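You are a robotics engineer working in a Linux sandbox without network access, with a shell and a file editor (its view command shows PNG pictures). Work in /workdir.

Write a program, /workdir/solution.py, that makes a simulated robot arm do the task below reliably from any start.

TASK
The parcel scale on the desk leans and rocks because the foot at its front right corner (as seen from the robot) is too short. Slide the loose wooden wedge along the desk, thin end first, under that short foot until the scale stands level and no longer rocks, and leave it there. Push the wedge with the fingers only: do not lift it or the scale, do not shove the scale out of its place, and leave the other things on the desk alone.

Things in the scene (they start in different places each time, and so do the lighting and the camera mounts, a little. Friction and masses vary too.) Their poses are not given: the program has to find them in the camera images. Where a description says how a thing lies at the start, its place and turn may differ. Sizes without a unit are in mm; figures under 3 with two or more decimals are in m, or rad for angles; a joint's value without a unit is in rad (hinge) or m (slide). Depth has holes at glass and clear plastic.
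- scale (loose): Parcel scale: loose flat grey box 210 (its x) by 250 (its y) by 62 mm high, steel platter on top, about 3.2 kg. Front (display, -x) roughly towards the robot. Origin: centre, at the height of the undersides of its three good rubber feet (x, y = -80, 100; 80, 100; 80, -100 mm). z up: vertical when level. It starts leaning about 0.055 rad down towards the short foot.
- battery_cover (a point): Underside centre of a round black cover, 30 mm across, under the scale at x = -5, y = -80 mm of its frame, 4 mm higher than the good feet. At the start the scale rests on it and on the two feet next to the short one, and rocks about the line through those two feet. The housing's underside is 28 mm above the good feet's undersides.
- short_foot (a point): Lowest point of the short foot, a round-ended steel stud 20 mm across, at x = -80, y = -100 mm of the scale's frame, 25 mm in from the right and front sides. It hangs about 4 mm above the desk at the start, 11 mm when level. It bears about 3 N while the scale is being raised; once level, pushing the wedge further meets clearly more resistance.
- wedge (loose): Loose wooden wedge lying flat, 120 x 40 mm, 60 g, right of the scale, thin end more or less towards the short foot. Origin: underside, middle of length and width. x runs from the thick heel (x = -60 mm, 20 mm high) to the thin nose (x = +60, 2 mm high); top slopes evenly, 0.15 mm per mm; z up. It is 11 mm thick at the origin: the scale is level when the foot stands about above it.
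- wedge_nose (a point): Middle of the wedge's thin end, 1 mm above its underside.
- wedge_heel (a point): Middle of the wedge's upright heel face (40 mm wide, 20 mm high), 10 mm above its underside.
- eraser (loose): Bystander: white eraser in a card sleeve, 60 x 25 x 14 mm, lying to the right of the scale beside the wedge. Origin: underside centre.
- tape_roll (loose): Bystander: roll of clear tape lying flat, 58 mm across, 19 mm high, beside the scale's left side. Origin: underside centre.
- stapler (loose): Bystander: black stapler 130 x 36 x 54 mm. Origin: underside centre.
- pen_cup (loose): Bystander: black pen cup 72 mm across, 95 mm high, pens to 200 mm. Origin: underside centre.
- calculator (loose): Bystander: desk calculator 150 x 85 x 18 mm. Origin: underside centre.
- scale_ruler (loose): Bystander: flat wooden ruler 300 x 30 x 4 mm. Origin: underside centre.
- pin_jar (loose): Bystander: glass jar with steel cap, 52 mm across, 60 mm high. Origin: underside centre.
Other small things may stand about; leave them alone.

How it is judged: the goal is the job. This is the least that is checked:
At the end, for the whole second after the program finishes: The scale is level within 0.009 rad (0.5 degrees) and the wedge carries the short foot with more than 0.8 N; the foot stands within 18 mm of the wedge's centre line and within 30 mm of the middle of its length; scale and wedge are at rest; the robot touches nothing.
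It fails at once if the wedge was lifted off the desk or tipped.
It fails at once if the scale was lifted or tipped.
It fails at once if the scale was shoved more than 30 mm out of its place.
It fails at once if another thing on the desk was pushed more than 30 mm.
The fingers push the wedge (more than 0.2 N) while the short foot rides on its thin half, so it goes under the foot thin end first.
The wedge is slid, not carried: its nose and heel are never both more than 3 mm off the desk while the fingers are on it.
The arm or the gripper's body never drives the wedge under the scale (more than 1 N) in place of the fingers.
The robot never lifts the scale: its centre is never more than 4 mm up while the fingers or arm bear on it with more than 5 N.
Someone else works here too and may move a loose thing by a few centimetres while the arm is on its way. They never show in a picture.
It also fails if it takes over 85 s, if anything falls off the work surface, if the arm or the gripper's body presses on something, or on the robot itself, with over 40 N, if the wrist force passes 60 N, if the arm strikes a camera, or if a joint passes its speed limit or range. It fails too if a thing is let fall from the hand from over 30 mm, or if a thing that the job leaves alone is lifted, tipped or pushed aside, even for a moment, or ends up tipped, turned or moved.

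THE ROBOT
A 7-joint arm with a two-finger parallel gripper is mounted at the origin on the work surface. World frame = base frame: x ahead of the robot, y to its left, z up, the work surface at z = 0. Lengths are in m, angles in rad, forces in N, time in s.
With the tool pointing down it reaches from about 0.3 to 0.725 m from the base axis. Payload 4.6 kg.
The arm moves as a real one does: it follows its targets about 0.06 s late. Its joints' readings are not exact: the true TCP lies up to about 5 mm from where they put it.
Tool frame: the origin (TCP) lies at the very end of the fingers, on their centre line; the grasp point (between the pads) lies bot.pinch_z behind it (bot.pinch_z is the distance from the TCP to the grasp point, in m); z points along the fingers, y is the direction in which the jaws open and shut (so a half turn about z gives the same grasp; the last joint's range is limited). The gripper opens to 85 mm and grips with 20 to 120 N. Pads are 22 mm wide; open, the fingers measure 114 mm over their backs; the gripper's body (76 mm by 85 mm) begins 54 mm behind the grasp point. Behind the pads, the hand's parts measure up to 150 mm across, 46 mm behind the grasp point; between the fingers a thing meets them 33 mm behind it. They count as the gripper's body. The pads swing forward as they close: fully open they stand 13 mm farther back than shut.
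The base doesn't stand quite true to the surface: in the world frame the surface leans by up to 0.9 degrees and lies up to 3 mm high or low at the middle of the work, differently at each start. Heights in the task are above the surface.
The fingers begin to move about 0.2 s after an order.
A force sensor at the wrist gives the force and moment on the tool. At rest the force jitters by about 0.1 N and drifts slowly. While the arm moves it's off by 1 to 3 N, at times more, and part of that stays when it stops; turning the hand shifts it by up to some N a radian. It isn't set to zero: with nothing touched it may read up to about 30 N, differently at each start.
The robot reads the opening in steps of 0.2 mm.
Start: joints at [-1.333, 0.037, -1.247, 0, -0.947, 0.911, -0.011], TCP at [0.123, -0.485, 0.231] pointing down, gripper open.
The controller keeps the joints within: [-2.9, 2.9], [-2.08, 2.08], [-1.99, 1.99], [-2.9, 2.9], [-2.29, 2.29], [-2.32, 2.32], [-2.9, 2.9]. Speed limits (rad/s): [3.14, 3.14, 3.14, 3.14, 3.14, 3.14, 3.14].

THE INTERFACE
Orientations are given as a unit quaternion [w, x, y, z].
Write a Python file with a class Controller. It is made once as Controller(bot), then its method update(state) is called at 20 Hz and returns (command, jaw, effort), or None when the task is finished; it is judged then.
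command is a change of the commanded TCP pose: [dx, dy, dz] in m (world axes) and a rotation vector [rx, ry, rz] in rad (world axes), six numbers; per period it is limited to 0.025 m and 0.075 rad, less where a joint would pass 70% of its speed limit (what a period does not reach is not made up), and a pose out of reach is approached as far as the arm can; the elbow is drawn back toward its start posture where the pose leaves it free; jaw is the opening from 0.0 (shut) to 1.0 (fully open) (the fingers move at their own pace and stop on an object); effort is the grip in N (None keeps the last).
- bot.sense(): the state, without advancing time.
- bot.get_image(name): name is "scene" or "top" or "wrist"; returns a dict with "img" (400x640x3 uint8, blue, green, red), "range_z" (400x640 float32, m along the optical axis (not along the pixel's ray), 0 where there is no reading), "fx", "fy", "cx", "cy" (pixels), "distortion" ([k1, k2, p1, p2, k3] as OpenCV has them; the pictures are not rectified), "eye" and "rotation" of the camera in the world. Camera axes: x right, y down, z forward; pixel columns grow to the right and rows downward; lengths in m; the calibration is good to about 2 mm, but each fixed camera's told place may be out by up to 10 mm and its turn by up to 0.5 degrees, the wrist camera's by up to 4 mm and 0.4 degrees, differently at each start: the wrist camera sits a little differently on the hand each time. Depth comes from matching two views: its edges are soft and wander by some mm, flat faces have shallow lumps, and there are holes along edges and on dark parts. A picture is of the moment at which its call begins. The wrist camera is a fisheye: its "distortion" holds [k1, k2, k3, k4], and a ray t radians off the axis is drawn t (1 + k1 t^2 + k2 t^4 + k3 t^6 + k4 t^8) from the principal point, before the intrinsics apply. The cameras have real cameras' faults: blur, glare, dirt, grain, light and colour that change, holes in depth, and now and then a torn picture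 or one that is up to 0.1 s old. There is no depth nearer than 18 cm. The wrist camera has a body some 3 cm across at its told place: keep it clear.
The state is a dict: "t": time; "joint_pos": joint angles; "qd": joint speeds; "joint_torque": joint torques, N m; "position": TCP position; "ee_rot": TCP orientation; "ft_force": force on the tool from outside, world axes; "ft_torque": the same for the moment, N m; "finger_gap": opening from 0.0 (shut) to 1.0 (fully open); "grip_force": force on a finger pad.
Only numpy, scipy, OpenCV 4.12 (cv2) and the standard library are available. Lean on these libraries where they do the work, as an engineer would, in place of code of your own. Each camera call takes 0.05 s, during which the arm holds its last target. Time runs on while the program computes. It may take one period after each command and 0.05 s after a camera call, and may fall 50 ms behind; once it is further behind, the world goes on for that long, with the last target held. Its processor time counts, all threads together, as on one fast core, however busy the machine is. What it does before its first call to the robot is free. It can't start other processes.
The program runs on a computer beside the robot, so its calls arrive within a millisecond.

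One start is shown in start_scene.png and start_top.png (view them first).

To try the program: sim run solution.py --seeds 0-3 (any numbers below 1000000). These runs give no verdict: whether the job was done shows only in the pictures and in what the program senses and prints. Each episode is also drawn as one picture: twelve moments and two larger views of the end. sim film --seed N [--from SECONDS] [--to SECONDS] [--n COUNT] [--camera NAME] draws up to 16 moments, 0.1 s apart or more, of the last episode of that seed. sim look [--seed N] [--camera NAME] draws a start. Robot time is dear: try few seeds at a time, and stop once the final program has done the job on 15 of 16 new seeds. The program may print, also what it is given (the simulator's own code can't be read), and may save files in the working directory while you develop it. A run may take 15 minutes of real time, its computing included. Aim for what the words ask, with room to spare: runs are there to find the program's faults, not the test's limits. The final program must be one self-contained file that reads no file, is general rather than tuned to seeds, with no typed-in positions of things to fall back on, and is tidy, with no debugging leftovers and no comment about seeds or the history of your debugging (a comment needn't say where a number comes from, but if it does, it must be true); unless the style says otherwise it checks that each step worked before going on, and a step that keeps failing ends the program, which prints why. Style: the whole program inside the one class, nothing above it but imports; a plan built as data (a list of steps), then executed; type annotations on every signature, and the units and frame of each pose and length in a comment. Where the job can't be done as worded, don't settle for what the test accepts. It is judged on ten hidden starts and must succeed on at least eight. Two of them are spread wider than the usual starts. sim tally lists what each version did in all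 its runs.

View /workdir/start_scene.png

View /workdir/start_top.png

```bash
cd /workdir; ls -la; sim --help; nproc; python3 -c "import matplotlib; print(matplotlib.__version__)"; python3 --version
```

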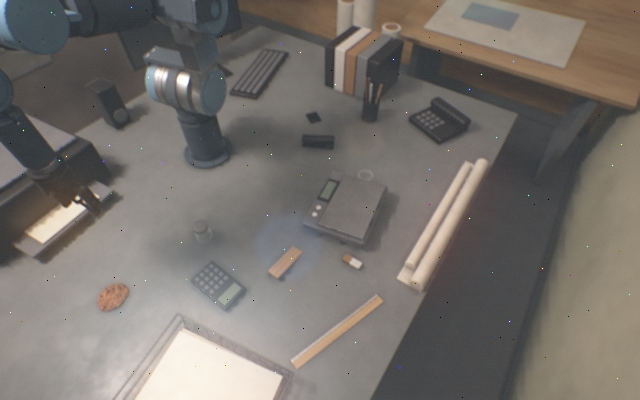

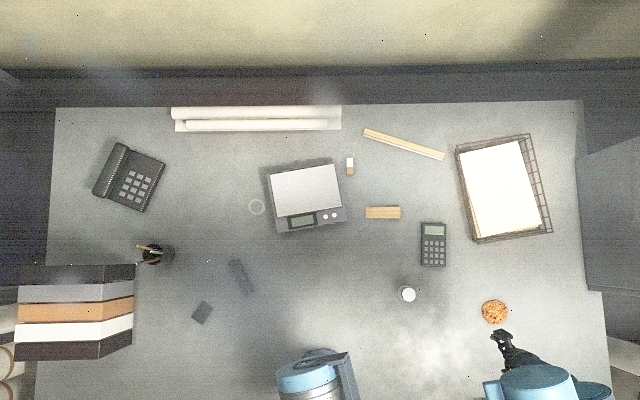

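```text
total 796
drwxr-xr-x  3 agent agent   4096 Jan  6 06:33 .
drwxr-xr-x 23 root  root    4096 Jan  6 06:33 ..
drwxr-xr-x  2 agent agent   4096 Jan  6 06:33 pics
-rw-r--r--  1 agent agent 311438 Jan  1  1970 start_scene.png
-rw-r--r--  1 agent agent 487155 Jan  1  1970 start_top.png
usage: sim [-h] {run,look,film,tally} ...

positional arguments:
  {run,look,film,tally}

options:
  -h, --help            show this help message and exit
4
Python 3.13.15
Traceback (most recent call last):
  File "<string>", line 1, in <module>
    import matplotlib; print(matplotlib.__version__)
    ^^^^^^^^^^^^^^^^^
ModuleNotFoundError: No module named 'matplotlib'
```

```bash
cd /workdir; for c in run look film tally; do sim $c --help; done; ls pics
mkdir -p data; cat > cap.py <<'E'
import numpy as np, pickle, time, os
class Controller:
    def __init__(s,bot):
        s.bot=bot
        d={n:bot.get_image(n) for n in ('scene','top','wrist')}
        d['top2']=bot.get_image('top')
        d['state']=bot.sense(); d['pinch']=bot.pinch_z
        print(d['state'],bot.pinch_z)
        for n in ('scene','top','wrist'): print(n,{k:v for k,v in d[n].items() if k not in('img','range_z')})
        pickle.dump(d,open('data/c_%d.pkl'%time.time_ns(),'wb'))
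    def update(s,st): return None
E
sim run cap.py --seeds 0-3; ls data pics
```

```text
usage: sim run [-h] [--seeds SEEDS] [--film] program

positional arguments:
  program

options:
  -h, --help     show this help message and exit
  --seeds SEEDS
  --film
usage: sim look [-h] [--seed SEED] [--camera CAMERA]

options:
  -h, --help       show this help message and exit
  --seed SEED
  --camera CAMERA
usage: sim film [-h] [--seed SEED] [--from START] [--to STOP] [--n N]
                [--camera CAMERA]

options:
  -h, --help       show this help message and exit
  --seed SEED
  --from START
  --to STOP
  --n N
  --camera CAMERA
usage: sim tally [-h] [program]

positional arguments:
  program

options:
  -h, --help  show this help message and exit
seed 0: ran (1.5 s)
  peaks (forces smoothed over 0.04 s; joint_speed as a share of its limit): {'wrist_N': 0.05, 'joint_speed': 0.0}
  printed:
    {'t': 0.2, 'joint_pos': array([-1.33328811e+00,  3.70313856e-02, -1.24721258e+00,  5.89764944e-05,
           -9.47125682e-01,  9.10700204e-01, -1.12928687e-02]), 'qd': array([-4.98633753e-04,  3.46280402e-04, -2.17534790e-04,  2.21613706e-03,
            2.04242375e-03,  1.11061656e-03,  7.80752144e-05]), 'joint_torque': array([-1.31951539e-01, -5.50801549e+01,  4.82425561e+01, -3.07765459e+00,
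            7.34398925e+00, -1.67550522e-02,  6.96687857e-03]), 'position': array([ 0.12310403, -0.48444385,  0.23109782]), 'ee_rot': array([-1.70721012e-04,  7.89374874e-01, -6.13911435e-01, -1.69067569e-04]), 'ft_force': array([ 2.45413289,  5.27517164, -9.02452617]), 'ft_torque': array([ 0.1785337 , -0.00599374,  0.06173673]), 'grip_force': 0.0, 'finger_gap': 1.0008196721311475} 0.0187
    scene {'fx': 359.50000000000006, 'fy': 359.11111111111114, 'cx': 327.5388888888889, 'cy': 200.0, 'distortion': array([-5.457e-02,  6.415e-02,  2.800e-04, -1.000e-05, -2.073e-02]), 'eye': array([ 0.95149365, -0.63059443,  0.99417686]), 'rotation': array([-0.31698701,  0.90275266,  0.27516117, -0.09403834])}
    top {'fx': 399.5, 'fy': 399.5, 'cx': 321.1, 'cy': 208.5, 'distortion': array([0.0338, 0.    , 0.    , 0.    , 0.    ]), 'eye': array([ 0.38177261, -0.02058367,  1.39022842]), 'rotation': array([ 0.04587848, -0.70200139,  0.70950261, -0.04117349])}
    wrist {'fx': 419.3, 'fy': 419.0, 'cx': 319.5, 'cy': 199.5, 'distortion': array([-0.012,  0.   ,  0.   ,  0.   ]), 'eye': array([ 0.12925229, -0.56687846,  0.37374156]), 'rotation': array([-0.01925192, -0.12220683,  0.97956589,  0.15857337])}
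seed 1: ran (1.5 s)
  peaks (forces smoothed over 0.04 s; joint_speed as a share of its limit): {'wrist_N': 0.03, 'joint_speed': 0.0}
  printed:
    {'t': 0.2, 'joint_pos': array([-1.33330688e+00,  3.70402291e-02, -1.24720589e+00,  5.59669653e-05,
           -9.47199902e-01,  9.10698420e-01, -1.13016252e-02]), 'qd': array([ 4.37767162e-04, -9.51333316e-04, -1.34775392e-04,  9.26192531e-04,
            6.42984684e-04, -1.06277982e-03,  2.31601238e-05]), 'joint_torque': array([ 7.21483010e-01, -5.54731169e+01,  4.82697754e+01, -2.91415700e+00,
            5.37828211e+00, -2.56201613e-02,  2.01512318e-02]), 'position': array([ 0.12308622, -0.4844161 ,  0.23108854]), 'ee_rot': array([-1.92818710e-04,  7.89371533e-01, -6.13915716e-01, -1.99141762e-04]), 'ft_force': array([ 0.69126732, -5.08591792, -2.45986915]), 'ft_torque': array([ 0.01230879, -0.017387  ,  0.02973239]), 'grip_force': 0.0, 'finger_gap': 1.0008196721311475} 0.0187
    scene {'fx': 359.50000000000006, 'fy': 359.11111111111114, 'cx': 327.5388888888889, 'cy': 200.0, 'distortion': array([-5.457e-02,  6.415e-02,  2.800e-04, -1.000e-05, -2.073e-02]), 'eye': array([ 0.96757321, -0.64173628,  0.94977294]), 'rotation': array([-0.33066739,  0.89947845,  0.26755241, -0.10006646])}
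    top {'fx': 399.5, 'fy': 399.5, 'cx': 321.1, 'cy': 208.5, 'distortion': array([0.0338, 0.    , 0.    , 0.    , 0.    ]), 'eye': array([0.37643462, 0.00426255, 1.4075132 ]), 'rotation': array([ 0.04359617, -0.69865307,  0.71298305, -0.04047758])}
    wrist {'fx': 419.3, 'fy': 419.0, 'cx': 319.5, 'cy': 199.5, 'distortion': array([-0.012,  0.   ,  0.   ,  0.   ]), 'eye': array([ 0.12924789, -0.56688002,  0.37374676]), 'rotation': array([-0.01925229, -0.12220354,  0.9795666 ,  0.15857152])}
seed 2: ran (1.5 s)
  peaks (forces smoothed over 0.04 s; joint_speed as a share of its limit): {'wrist_N': 0.03, 'joint_speed': 0.0}
  printed:
    {'t': 0.2, 'joint_pos': array([-1.33329014e+00,  3.70255526e-02, -1.24721105e+00,  5.16796960e-05,
           -9.47189346e-01,  9.10701385e-01, -1.12988722e-02]), 'qd': array([ 1.34079082e-03,  2.60468269e-04, -1.00302070e-03, -8.75110922e-05,
            1.25650069e-03,  7.81438132e-04,  2.62685564e-04]), 'joint_torque': array([-3.28078125e-01, -5.49657462e+01,  4.82114238e+01, -3.11676591e+00,
            5.43571275e+00, -3.41616740e-02, -1.68875124e-02]), 'position': array([ 0.12309306, -0.48441729,  0.23109454]), 'ee_rot': array([-1.85883808e-04,  7.89375454e-01, -6.13910679e-01, -1.93735028e-04]), 'ft_force': array([-0.34899008, -2.05699012, -7.81943113]), 'ft_torque': array([ 0.03701983, -0.1174396 ,  0.04225989]), 'grip_force': 0.0, 'finger_gap': 1.0008196721311475} 0.0187
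    scene {'fx': 359.50000000000006, 'fy': 359.11111111111114, 'cx': 327.5388888888889, 'cy': 200.0, 'distortion': array([-5.457e-02,  6.415e-02,  2.800e-04, -1.000e-05, -2.073e-02]), 'eye': array([ 0.96667509, -0.62304717,  0.97274077]), 'rotation': array([-0.31374901,  0.90362841,  0.27454001, -0.09820921])}
    top {'fx': 399.5, 'fy': 399.5, 'cx': 321.1, 'cy': 208.5, 'distortion': array([0.0338, 0.    , 0.    , 0.    , 0.    ]), 'eye': array([0.37016124, 0.00342394, 1.41437282]), 'rotation': array([-0.04311709,  0.7106746 , -0.70037975,  0.05050477])}
    wrist {'fx': 419.3, 'fy': 419.0, 'cx': 319.5, 'cy': 199.5, 'distortion': array([-0.012,  0.   ,  0.   ,  0.   ]), 'eye': array([ 0.12925253, -0.56687412,  0.37374928]), 'rotation': array([-0.01925184, -0.12220768,  0.97956569,  0.15857399])}
seed 3: ran (1.5 s)
  peaks (forces smoothed over 0.04 s; joint_speed as a share of its limit): {'wrist_N': 0.04, 'joint_speed': 0.0}
  printed:
    {'t': 0.2, 'joint_pos': array([-1.33329402e+00,  3.70380911e-02, -1.24694411e+00,  5.35633906e-05,
           -9.47146644e-01,  9.10695824e-01, -1.13042895e-02]), 'qd': array([ 0.00083111,  0.00062075,  0.00039877, -0.00123131,  0.00172707,
            0.00050583,  0.00076699]), 'joint_torque': array([-7.86758164e-01, -5.55786100e+01,  5.26964360e+01, -3.24803336e+00,
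            7.33169038e+00, -4.71960140e-02, -1.02296955e-02]), 'position': array([ 0.12311831, -0.48452613,  0.23122364]), 'ee_rot': array([-9.23436943e-05,  7.89376115e-01, -6.13909875e-01, -7.47674172e-05]), 'ft_force': array([ 2.51976937, -0.16738089,  0.36783533]), 'ft_torque': array([ 7.72296281e-05, -1.33829203e-02,  3.24181204e-02]), 'grip_force': 0.0, 'finger_gap': 1.0008196721311475} 0.0187
    scene {'fx': 359.50000000000006, 'fy': 359.11111111111114, 'cx': 327.5388888888889, 'cy': 200.0, 'distortion': array([-5.457e-02,  6.415e-02,  2.800e-04, -1.000e-05, -2.073e-02]), 'eye': array([ 0.95517755, -0.63166453,  0.98142886]), 'rotation': array([-0.31077778,  0.90357321,  0.28071245, -0.09040547])}
    top {'fx': 399.5, 'fy': 399.5, 'cx': 321.1, 'cy': 208.5, 'distortion': array([0.0338, 0.    , 0.    , 0.    , 0.    ]), 'eye': array([ 0.36542086, -0.00450243,  1.41056146]), 'rotation': array([-0.04442388,  0.71400246, -0.69768509,  0.03824295])}
    wrist {'fx': 419.3, 'fy': 419.0, 'cx': 319.5, 'cy': 199.5, 'distortion': array([-0.012,  0.   ,  0.   ,  0.   ]), 'eye': array([ 0.1292674 , -0.56692335,  0.37388428]), 'rotation': array([-0.0192373 , -0.12221227,  0.97958515,  0.15845194])}
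4 run
data:
c_1799217237960927357.pkl
c_1799217238059799419.pkl
c_1799217238852323480.pkl
c_1799217238949776132.pkl

pics:
```

```bash
cd /workdir; ls pics; cat > v1.py <<'E'
import numpy as np,pickle,glob,cv2
from scipy.spatial.transform import Rotation as R
def pts(c):
    K=np.array([[c['fx'],0,c['cx']],[0,c['fy'],c['cy']],[0,0,1]])
    uv=np.stack(np.meshgrid(np.arange(640.),np.arange(400.)),-1).reshape(-1,1,2)
    n=(cv2.fisheye.undistortPoints(uv,K,c['distortion']) if len(c['distortion'])==4 else cv2.undistortPoints(uv,K,c['distortion'])).reshape(400,640,2)
    ray=np.dstack([n,np.ones((400,640))])
    return c['eye']+(ray*c['range_z'][...,None])@R.from_quat(c['rotation'],scalar_first=True).as_matrix().T
if __name__=='__main__':
  rows=[]
  for f in sorted(glob.glob('data/c_*')):
    d=pickle.load(open(f,'rb'))
    row=[]
    for n,sl in (('top',np.s_[100:300,220:500]),('scene',np.s_[140:340,170:450])):
        c=d[n];P=pts(c);z=P[...,2]
        h=cv2.applyColorMap(np.clip((z+.02)/.1*255,0,255).astype('u1'),cv2.COLORMAP_TURBO);h[c['range_z']==0]=0
        row+=[c['img'][sl],h[sl]]
    rows.append(np.hstack(row))
  cv2.imwrite('a.png',cv2.resize(np.vstack(rows),None,fx=1.6,fy=1.6))
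  cv2.imwrite('b.png',d['wrist']['img'])
E
python3 v1.py
```

View /workdir/a.png

View /workdir/b.png

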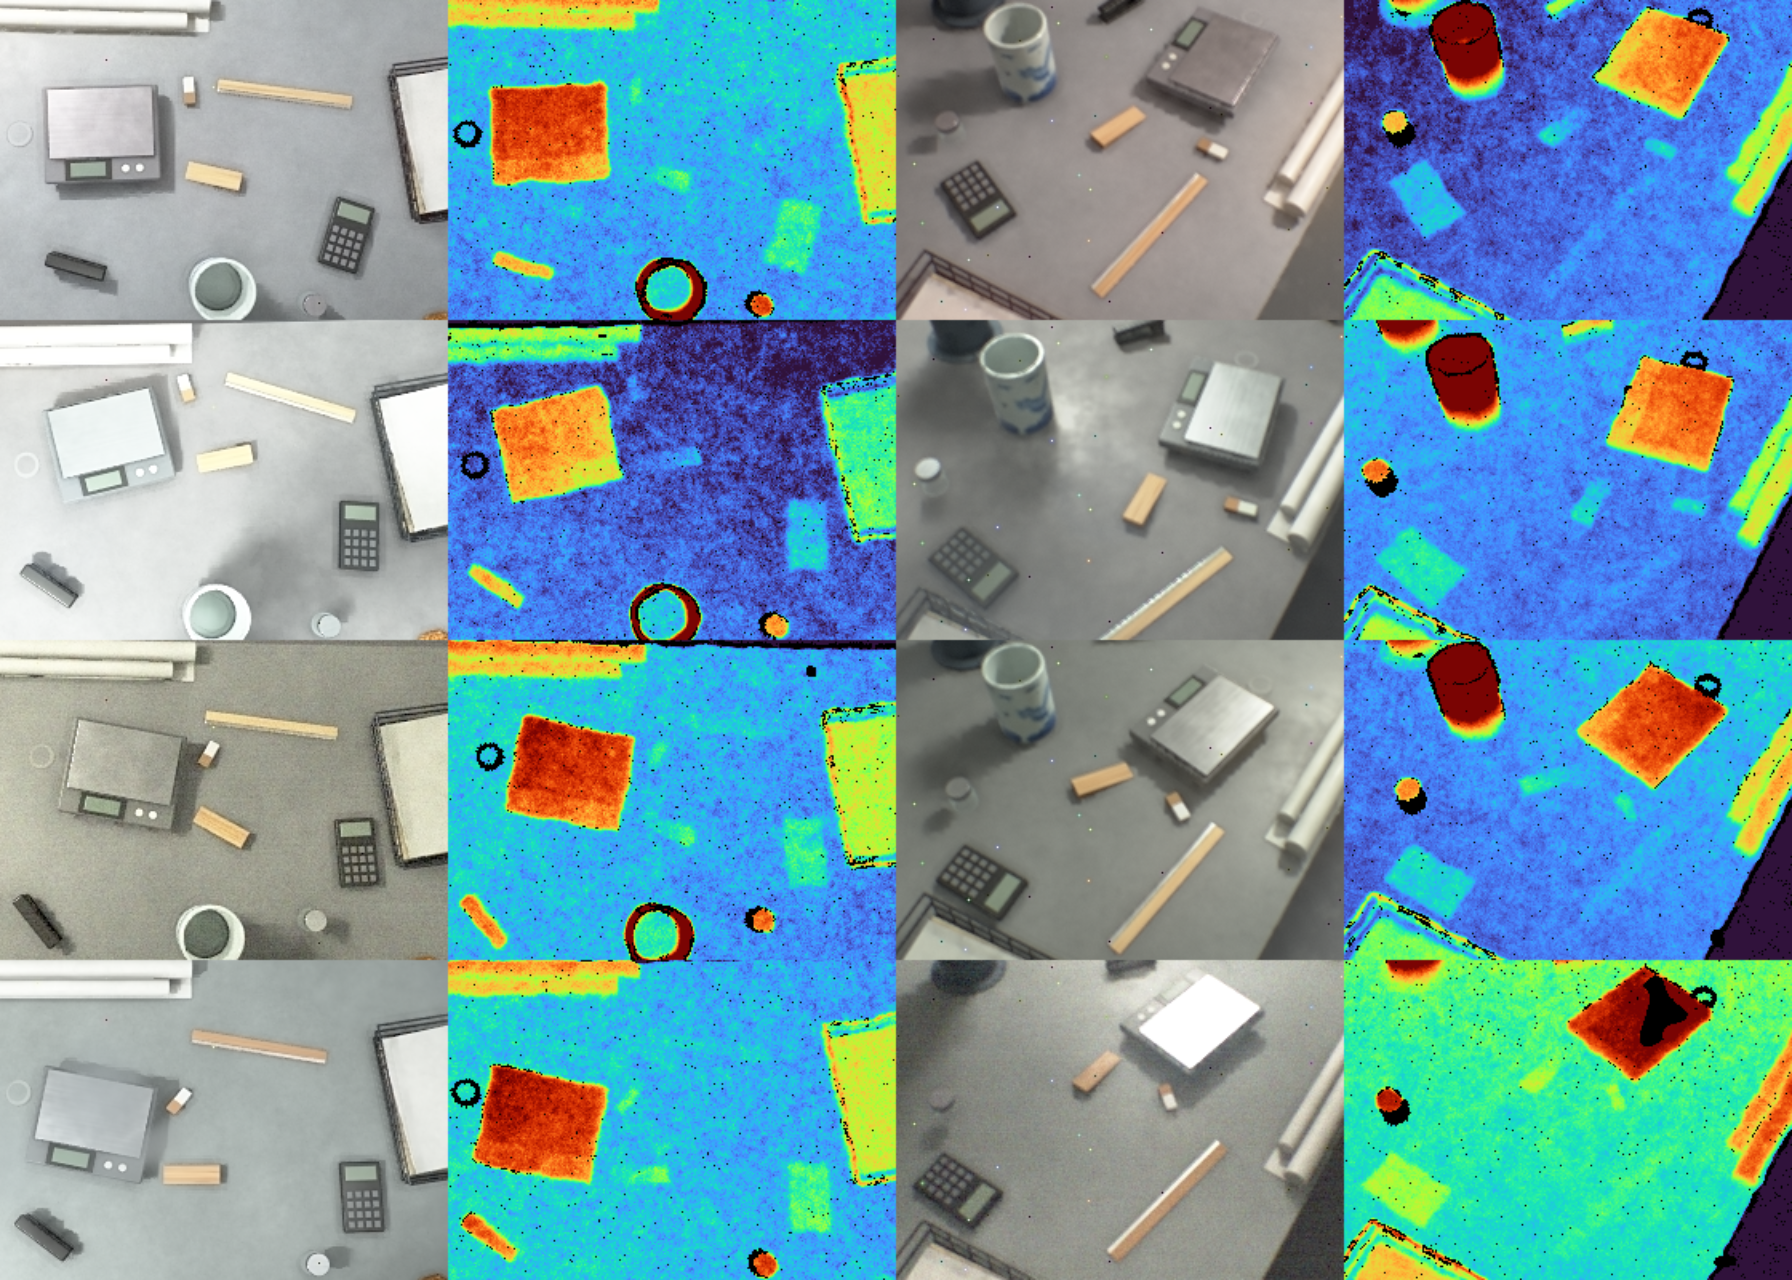

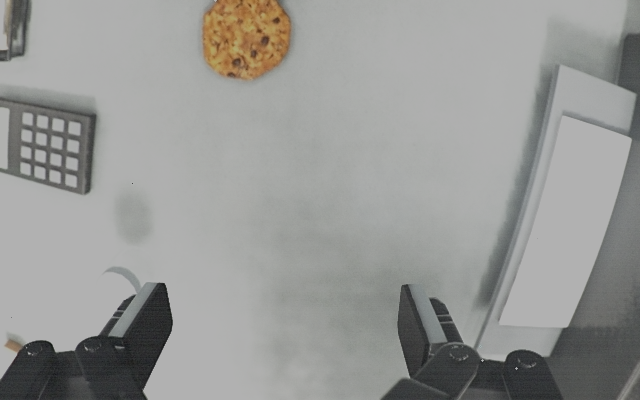

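```bash
cd /workdir; cat > v2.py <<'E'
from v1 import *
from scipy import ndimage as N
out=[]
for f in sorted(glob.glob('data/c_*')):
    d=pickle.load(open(f,'rb'));c=d['top'];P=pts(c)
    m=(c['range_z']>0)&(P[...,2]>.035)&(P[...,0]>.1)&(P[...,0]<.9)&(abs(P[...,1])<.7)
    l,n=N.label(m)
    for i in range(1,n+1):
        q=P[l==i]
        if len(q)>60: print(len(q),q.mean(0).round(3),np.percentile(q[:,2],98).round(3),np.round(cv2.minAreaRect(q[:,:2].astype('f4'))[1],3))
    print(np.nanstd((d['top']['range_z']-d['top2']['range_z'])[m&(d['top2']['range_z']>0)]))
    out.append(c['img'])
    st=d['state'];Rt=R.from_quat(st['ee_rot'],scalar_first=True)
    print(Rt.inv().apply(d['wrist']['eye']-st['position']),(Rt.inv()*R.from_quat(d['wrist']['rotation'],scalar_first=True)).as_matrix().round(3))
cv2.imwrite('a.png',np.vstack([np.hstack(out[:2]),np.hstack(out[2:])]))
E
python3 v2.py
```

View /workdir/a.png

```text
1564 [0.877 0.205 0.042] 0.052 [0.549 0.048]
657 [0.719 0.677 0.056] 0.077 [0.054 0.201]
4060 [ 0.627 -0.602  0.041] 0.054 [0.316 0.225]
4271 [0.61  0.142 0.061] 0.073 [0.217 0.253]
64 [0.625 0.6   0.038] 0.045 [0.026 0.056]
333 [0.433 0.478 0.08 ] 0.139 [0.078 0.095]
4230 [0.247 0.65  0.157] 0.206 [0.283 0.076]
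252 [0.326 0.193 0.046] 0.053 [0.125 0.027]
99 [ 0.32  -0.067  0.121] 0.168 [0.015 0.071]
422 [ 0.267 -0.138  0.126] 0.174 [0.099 0.122]
140 [ 0.258 -0.31   0.06 ] 0.07 [0.048 0.04 ]
4746 [ 0.164 -0.388  0.65 ] 0.748 [0.368 0.081]
4196 [0.15  0.002 0.62 ] 0.641 [0.104 0.154]
525 [ 0.117 -0.181  0.641] 0.67 [0.018 0.15 ]
155 [ 0.129 -0.257  0.666] 0.682 [0.044 0.017]
0.005383104
[ 0.08134141  0.01432114 -0.14268025] [[-0.001 -0.949 -0.315]
 [ 1.    -0.    -0.001]
 [ 0.001 -0.315  0.949]]
152 [0.752 0.689 0.051] 0.062 [0.027 0.075]
3891 [0.653 0.125 0.05 ] 0.061 [0.212 0.25 ]
394 [0.43  0.563 0.071] 0.134 [0.103 0.074]
253 [0.35  0.254 0.043] 0.054 [0.122 0.028]
3569 [0.241 0.666 0.15 ] 0.208 [0.281 0.05 ]
541 [ 0.273 -0.105  0.121] 0.167 [0.14  0.126]
144 [ 0.256 -0.33   0.05 ] 0.059 [0.048 0.041]
3985 [ 0.162 -0.358  0.632] 0.732 [0.328 0.08 ]
3500 [0.15  0.018 0.606] 0.629 [0.098 0.148]
632 [ 0.13  -0.488  0.613] 0.641 [0.098 0.03 ]
94 [ 0.123 -0.244  0.649] 0.66 [0.008 0.034]
169 [ 0.115 -0.196  0.627] 0.648 [0.018 0.09 ]
0.005487506
[ 0.08136375  0.01432332 -0.14270393] [[-0.001 -0.949 -0.315]
 [ 1.    -0.    -0.001]
 [ 0.001 -0.315  0.949]]
1249 [0.88  0.23  0.044] 0.053 [0.502 0.039]
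2147 [0.695 0.643 0.049] 0.082 [0.173 0.195]
4307 [0.637 0.079 0.064] 0.079 [0.261 0.221]
176 [ 0.731 -0.502  0.042] 0.055 [0.097 0.061]
84 [ 0.731 -0.674  0.038] 0.043 [0.029 0.062]
110 [ 0.699 -0.561  0.038] 0.044 [0.048 0.069]
257 [ 0.603 -0.526  0.04 ] 0.05 [0.144 0.079]
78 [ 0.641 -0.618  0.038] 0.043 [0.072 0.035]
99 [0.42  0.495 0.103] 0.163 [0.051 0.063]
161 [0.404 0.457 0.07 ] 0.1 [0.062 0.047]
4312 [0.258 0.655 0.163] 0.22 [0.281 0.066]
350 [0.323 0.254 0.051] 0.061 [0.129 0.035]
144 [ 0.331 -0.334  0.055] 0.065 [0.045 0.046]
128 [ 0.309 -0.053  0.122] 0.173 [0.022 0.088]
467 [ 0.278 -0.133  0.124] 0.176 [0.075 0.144]
716 [ 0.167 -0.469  0.368] 0.467 [0.248 0.074]
3823 [0.16  0.009 0.617] 0.64 [0.11  0.149]
3642 [ 0.172 -0.368  0.694] 0.744 [0.268 0.069]
184 [ 0.127 -0.2    0.637] 0.66 [0.021 0.092]
95 [ 0.137 -0.252  0.662] 0.673 [0.008 0.035]
0.0057435995
[ 0.08135859  0.01432535 -0.14269901] [[-0.001 -0.949 -0.315]
 [ 1.    -0.    -0.001]
 [ 0.001 -0.315  0.949]]
1222 [0.879 0.23  0.043] 0.052 [0.04  0.501]
2207 [0.694 0.642 0.049] 0.082 [0.168 0.21 ]
179 [ 0.743 -0.673  0.039] 0.045 [0.083 0.051]
1961 [ 0.625 -0.563  0.039] 0.053 [0.353 0.171]
4505 [0.569 0.134 0.066] 0.08 [0.26 0.22]
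367 [ 0.603 -0.656  0.038] 0.044 [0.096 0.092]
520 [0.415 0.49  0.081] 0.159 [0.093 0.085]
4557 [0.258 0.654 0.165] 0.222 [0.299 0.068]
369 [0.338 0.241 0.054] 0.067 [0.127 0.037]
164 [ 0.276 -0.326  0.062] 0.071 [0.049 0.045]
4198 [ 0.171 -0.384  0.644] 0.744 [0.37  0.075]
3525 [0.167 0.008 0.616] 0.639 [0.107 0.149]
0.0054772566
[ 0.08134253  0.01432969 -0.14268341] [[-0.001 -0.949 -0.315]
 [ 1.    -0.    -0.001]
 [ 0.001 -0.315  0.949]]
```

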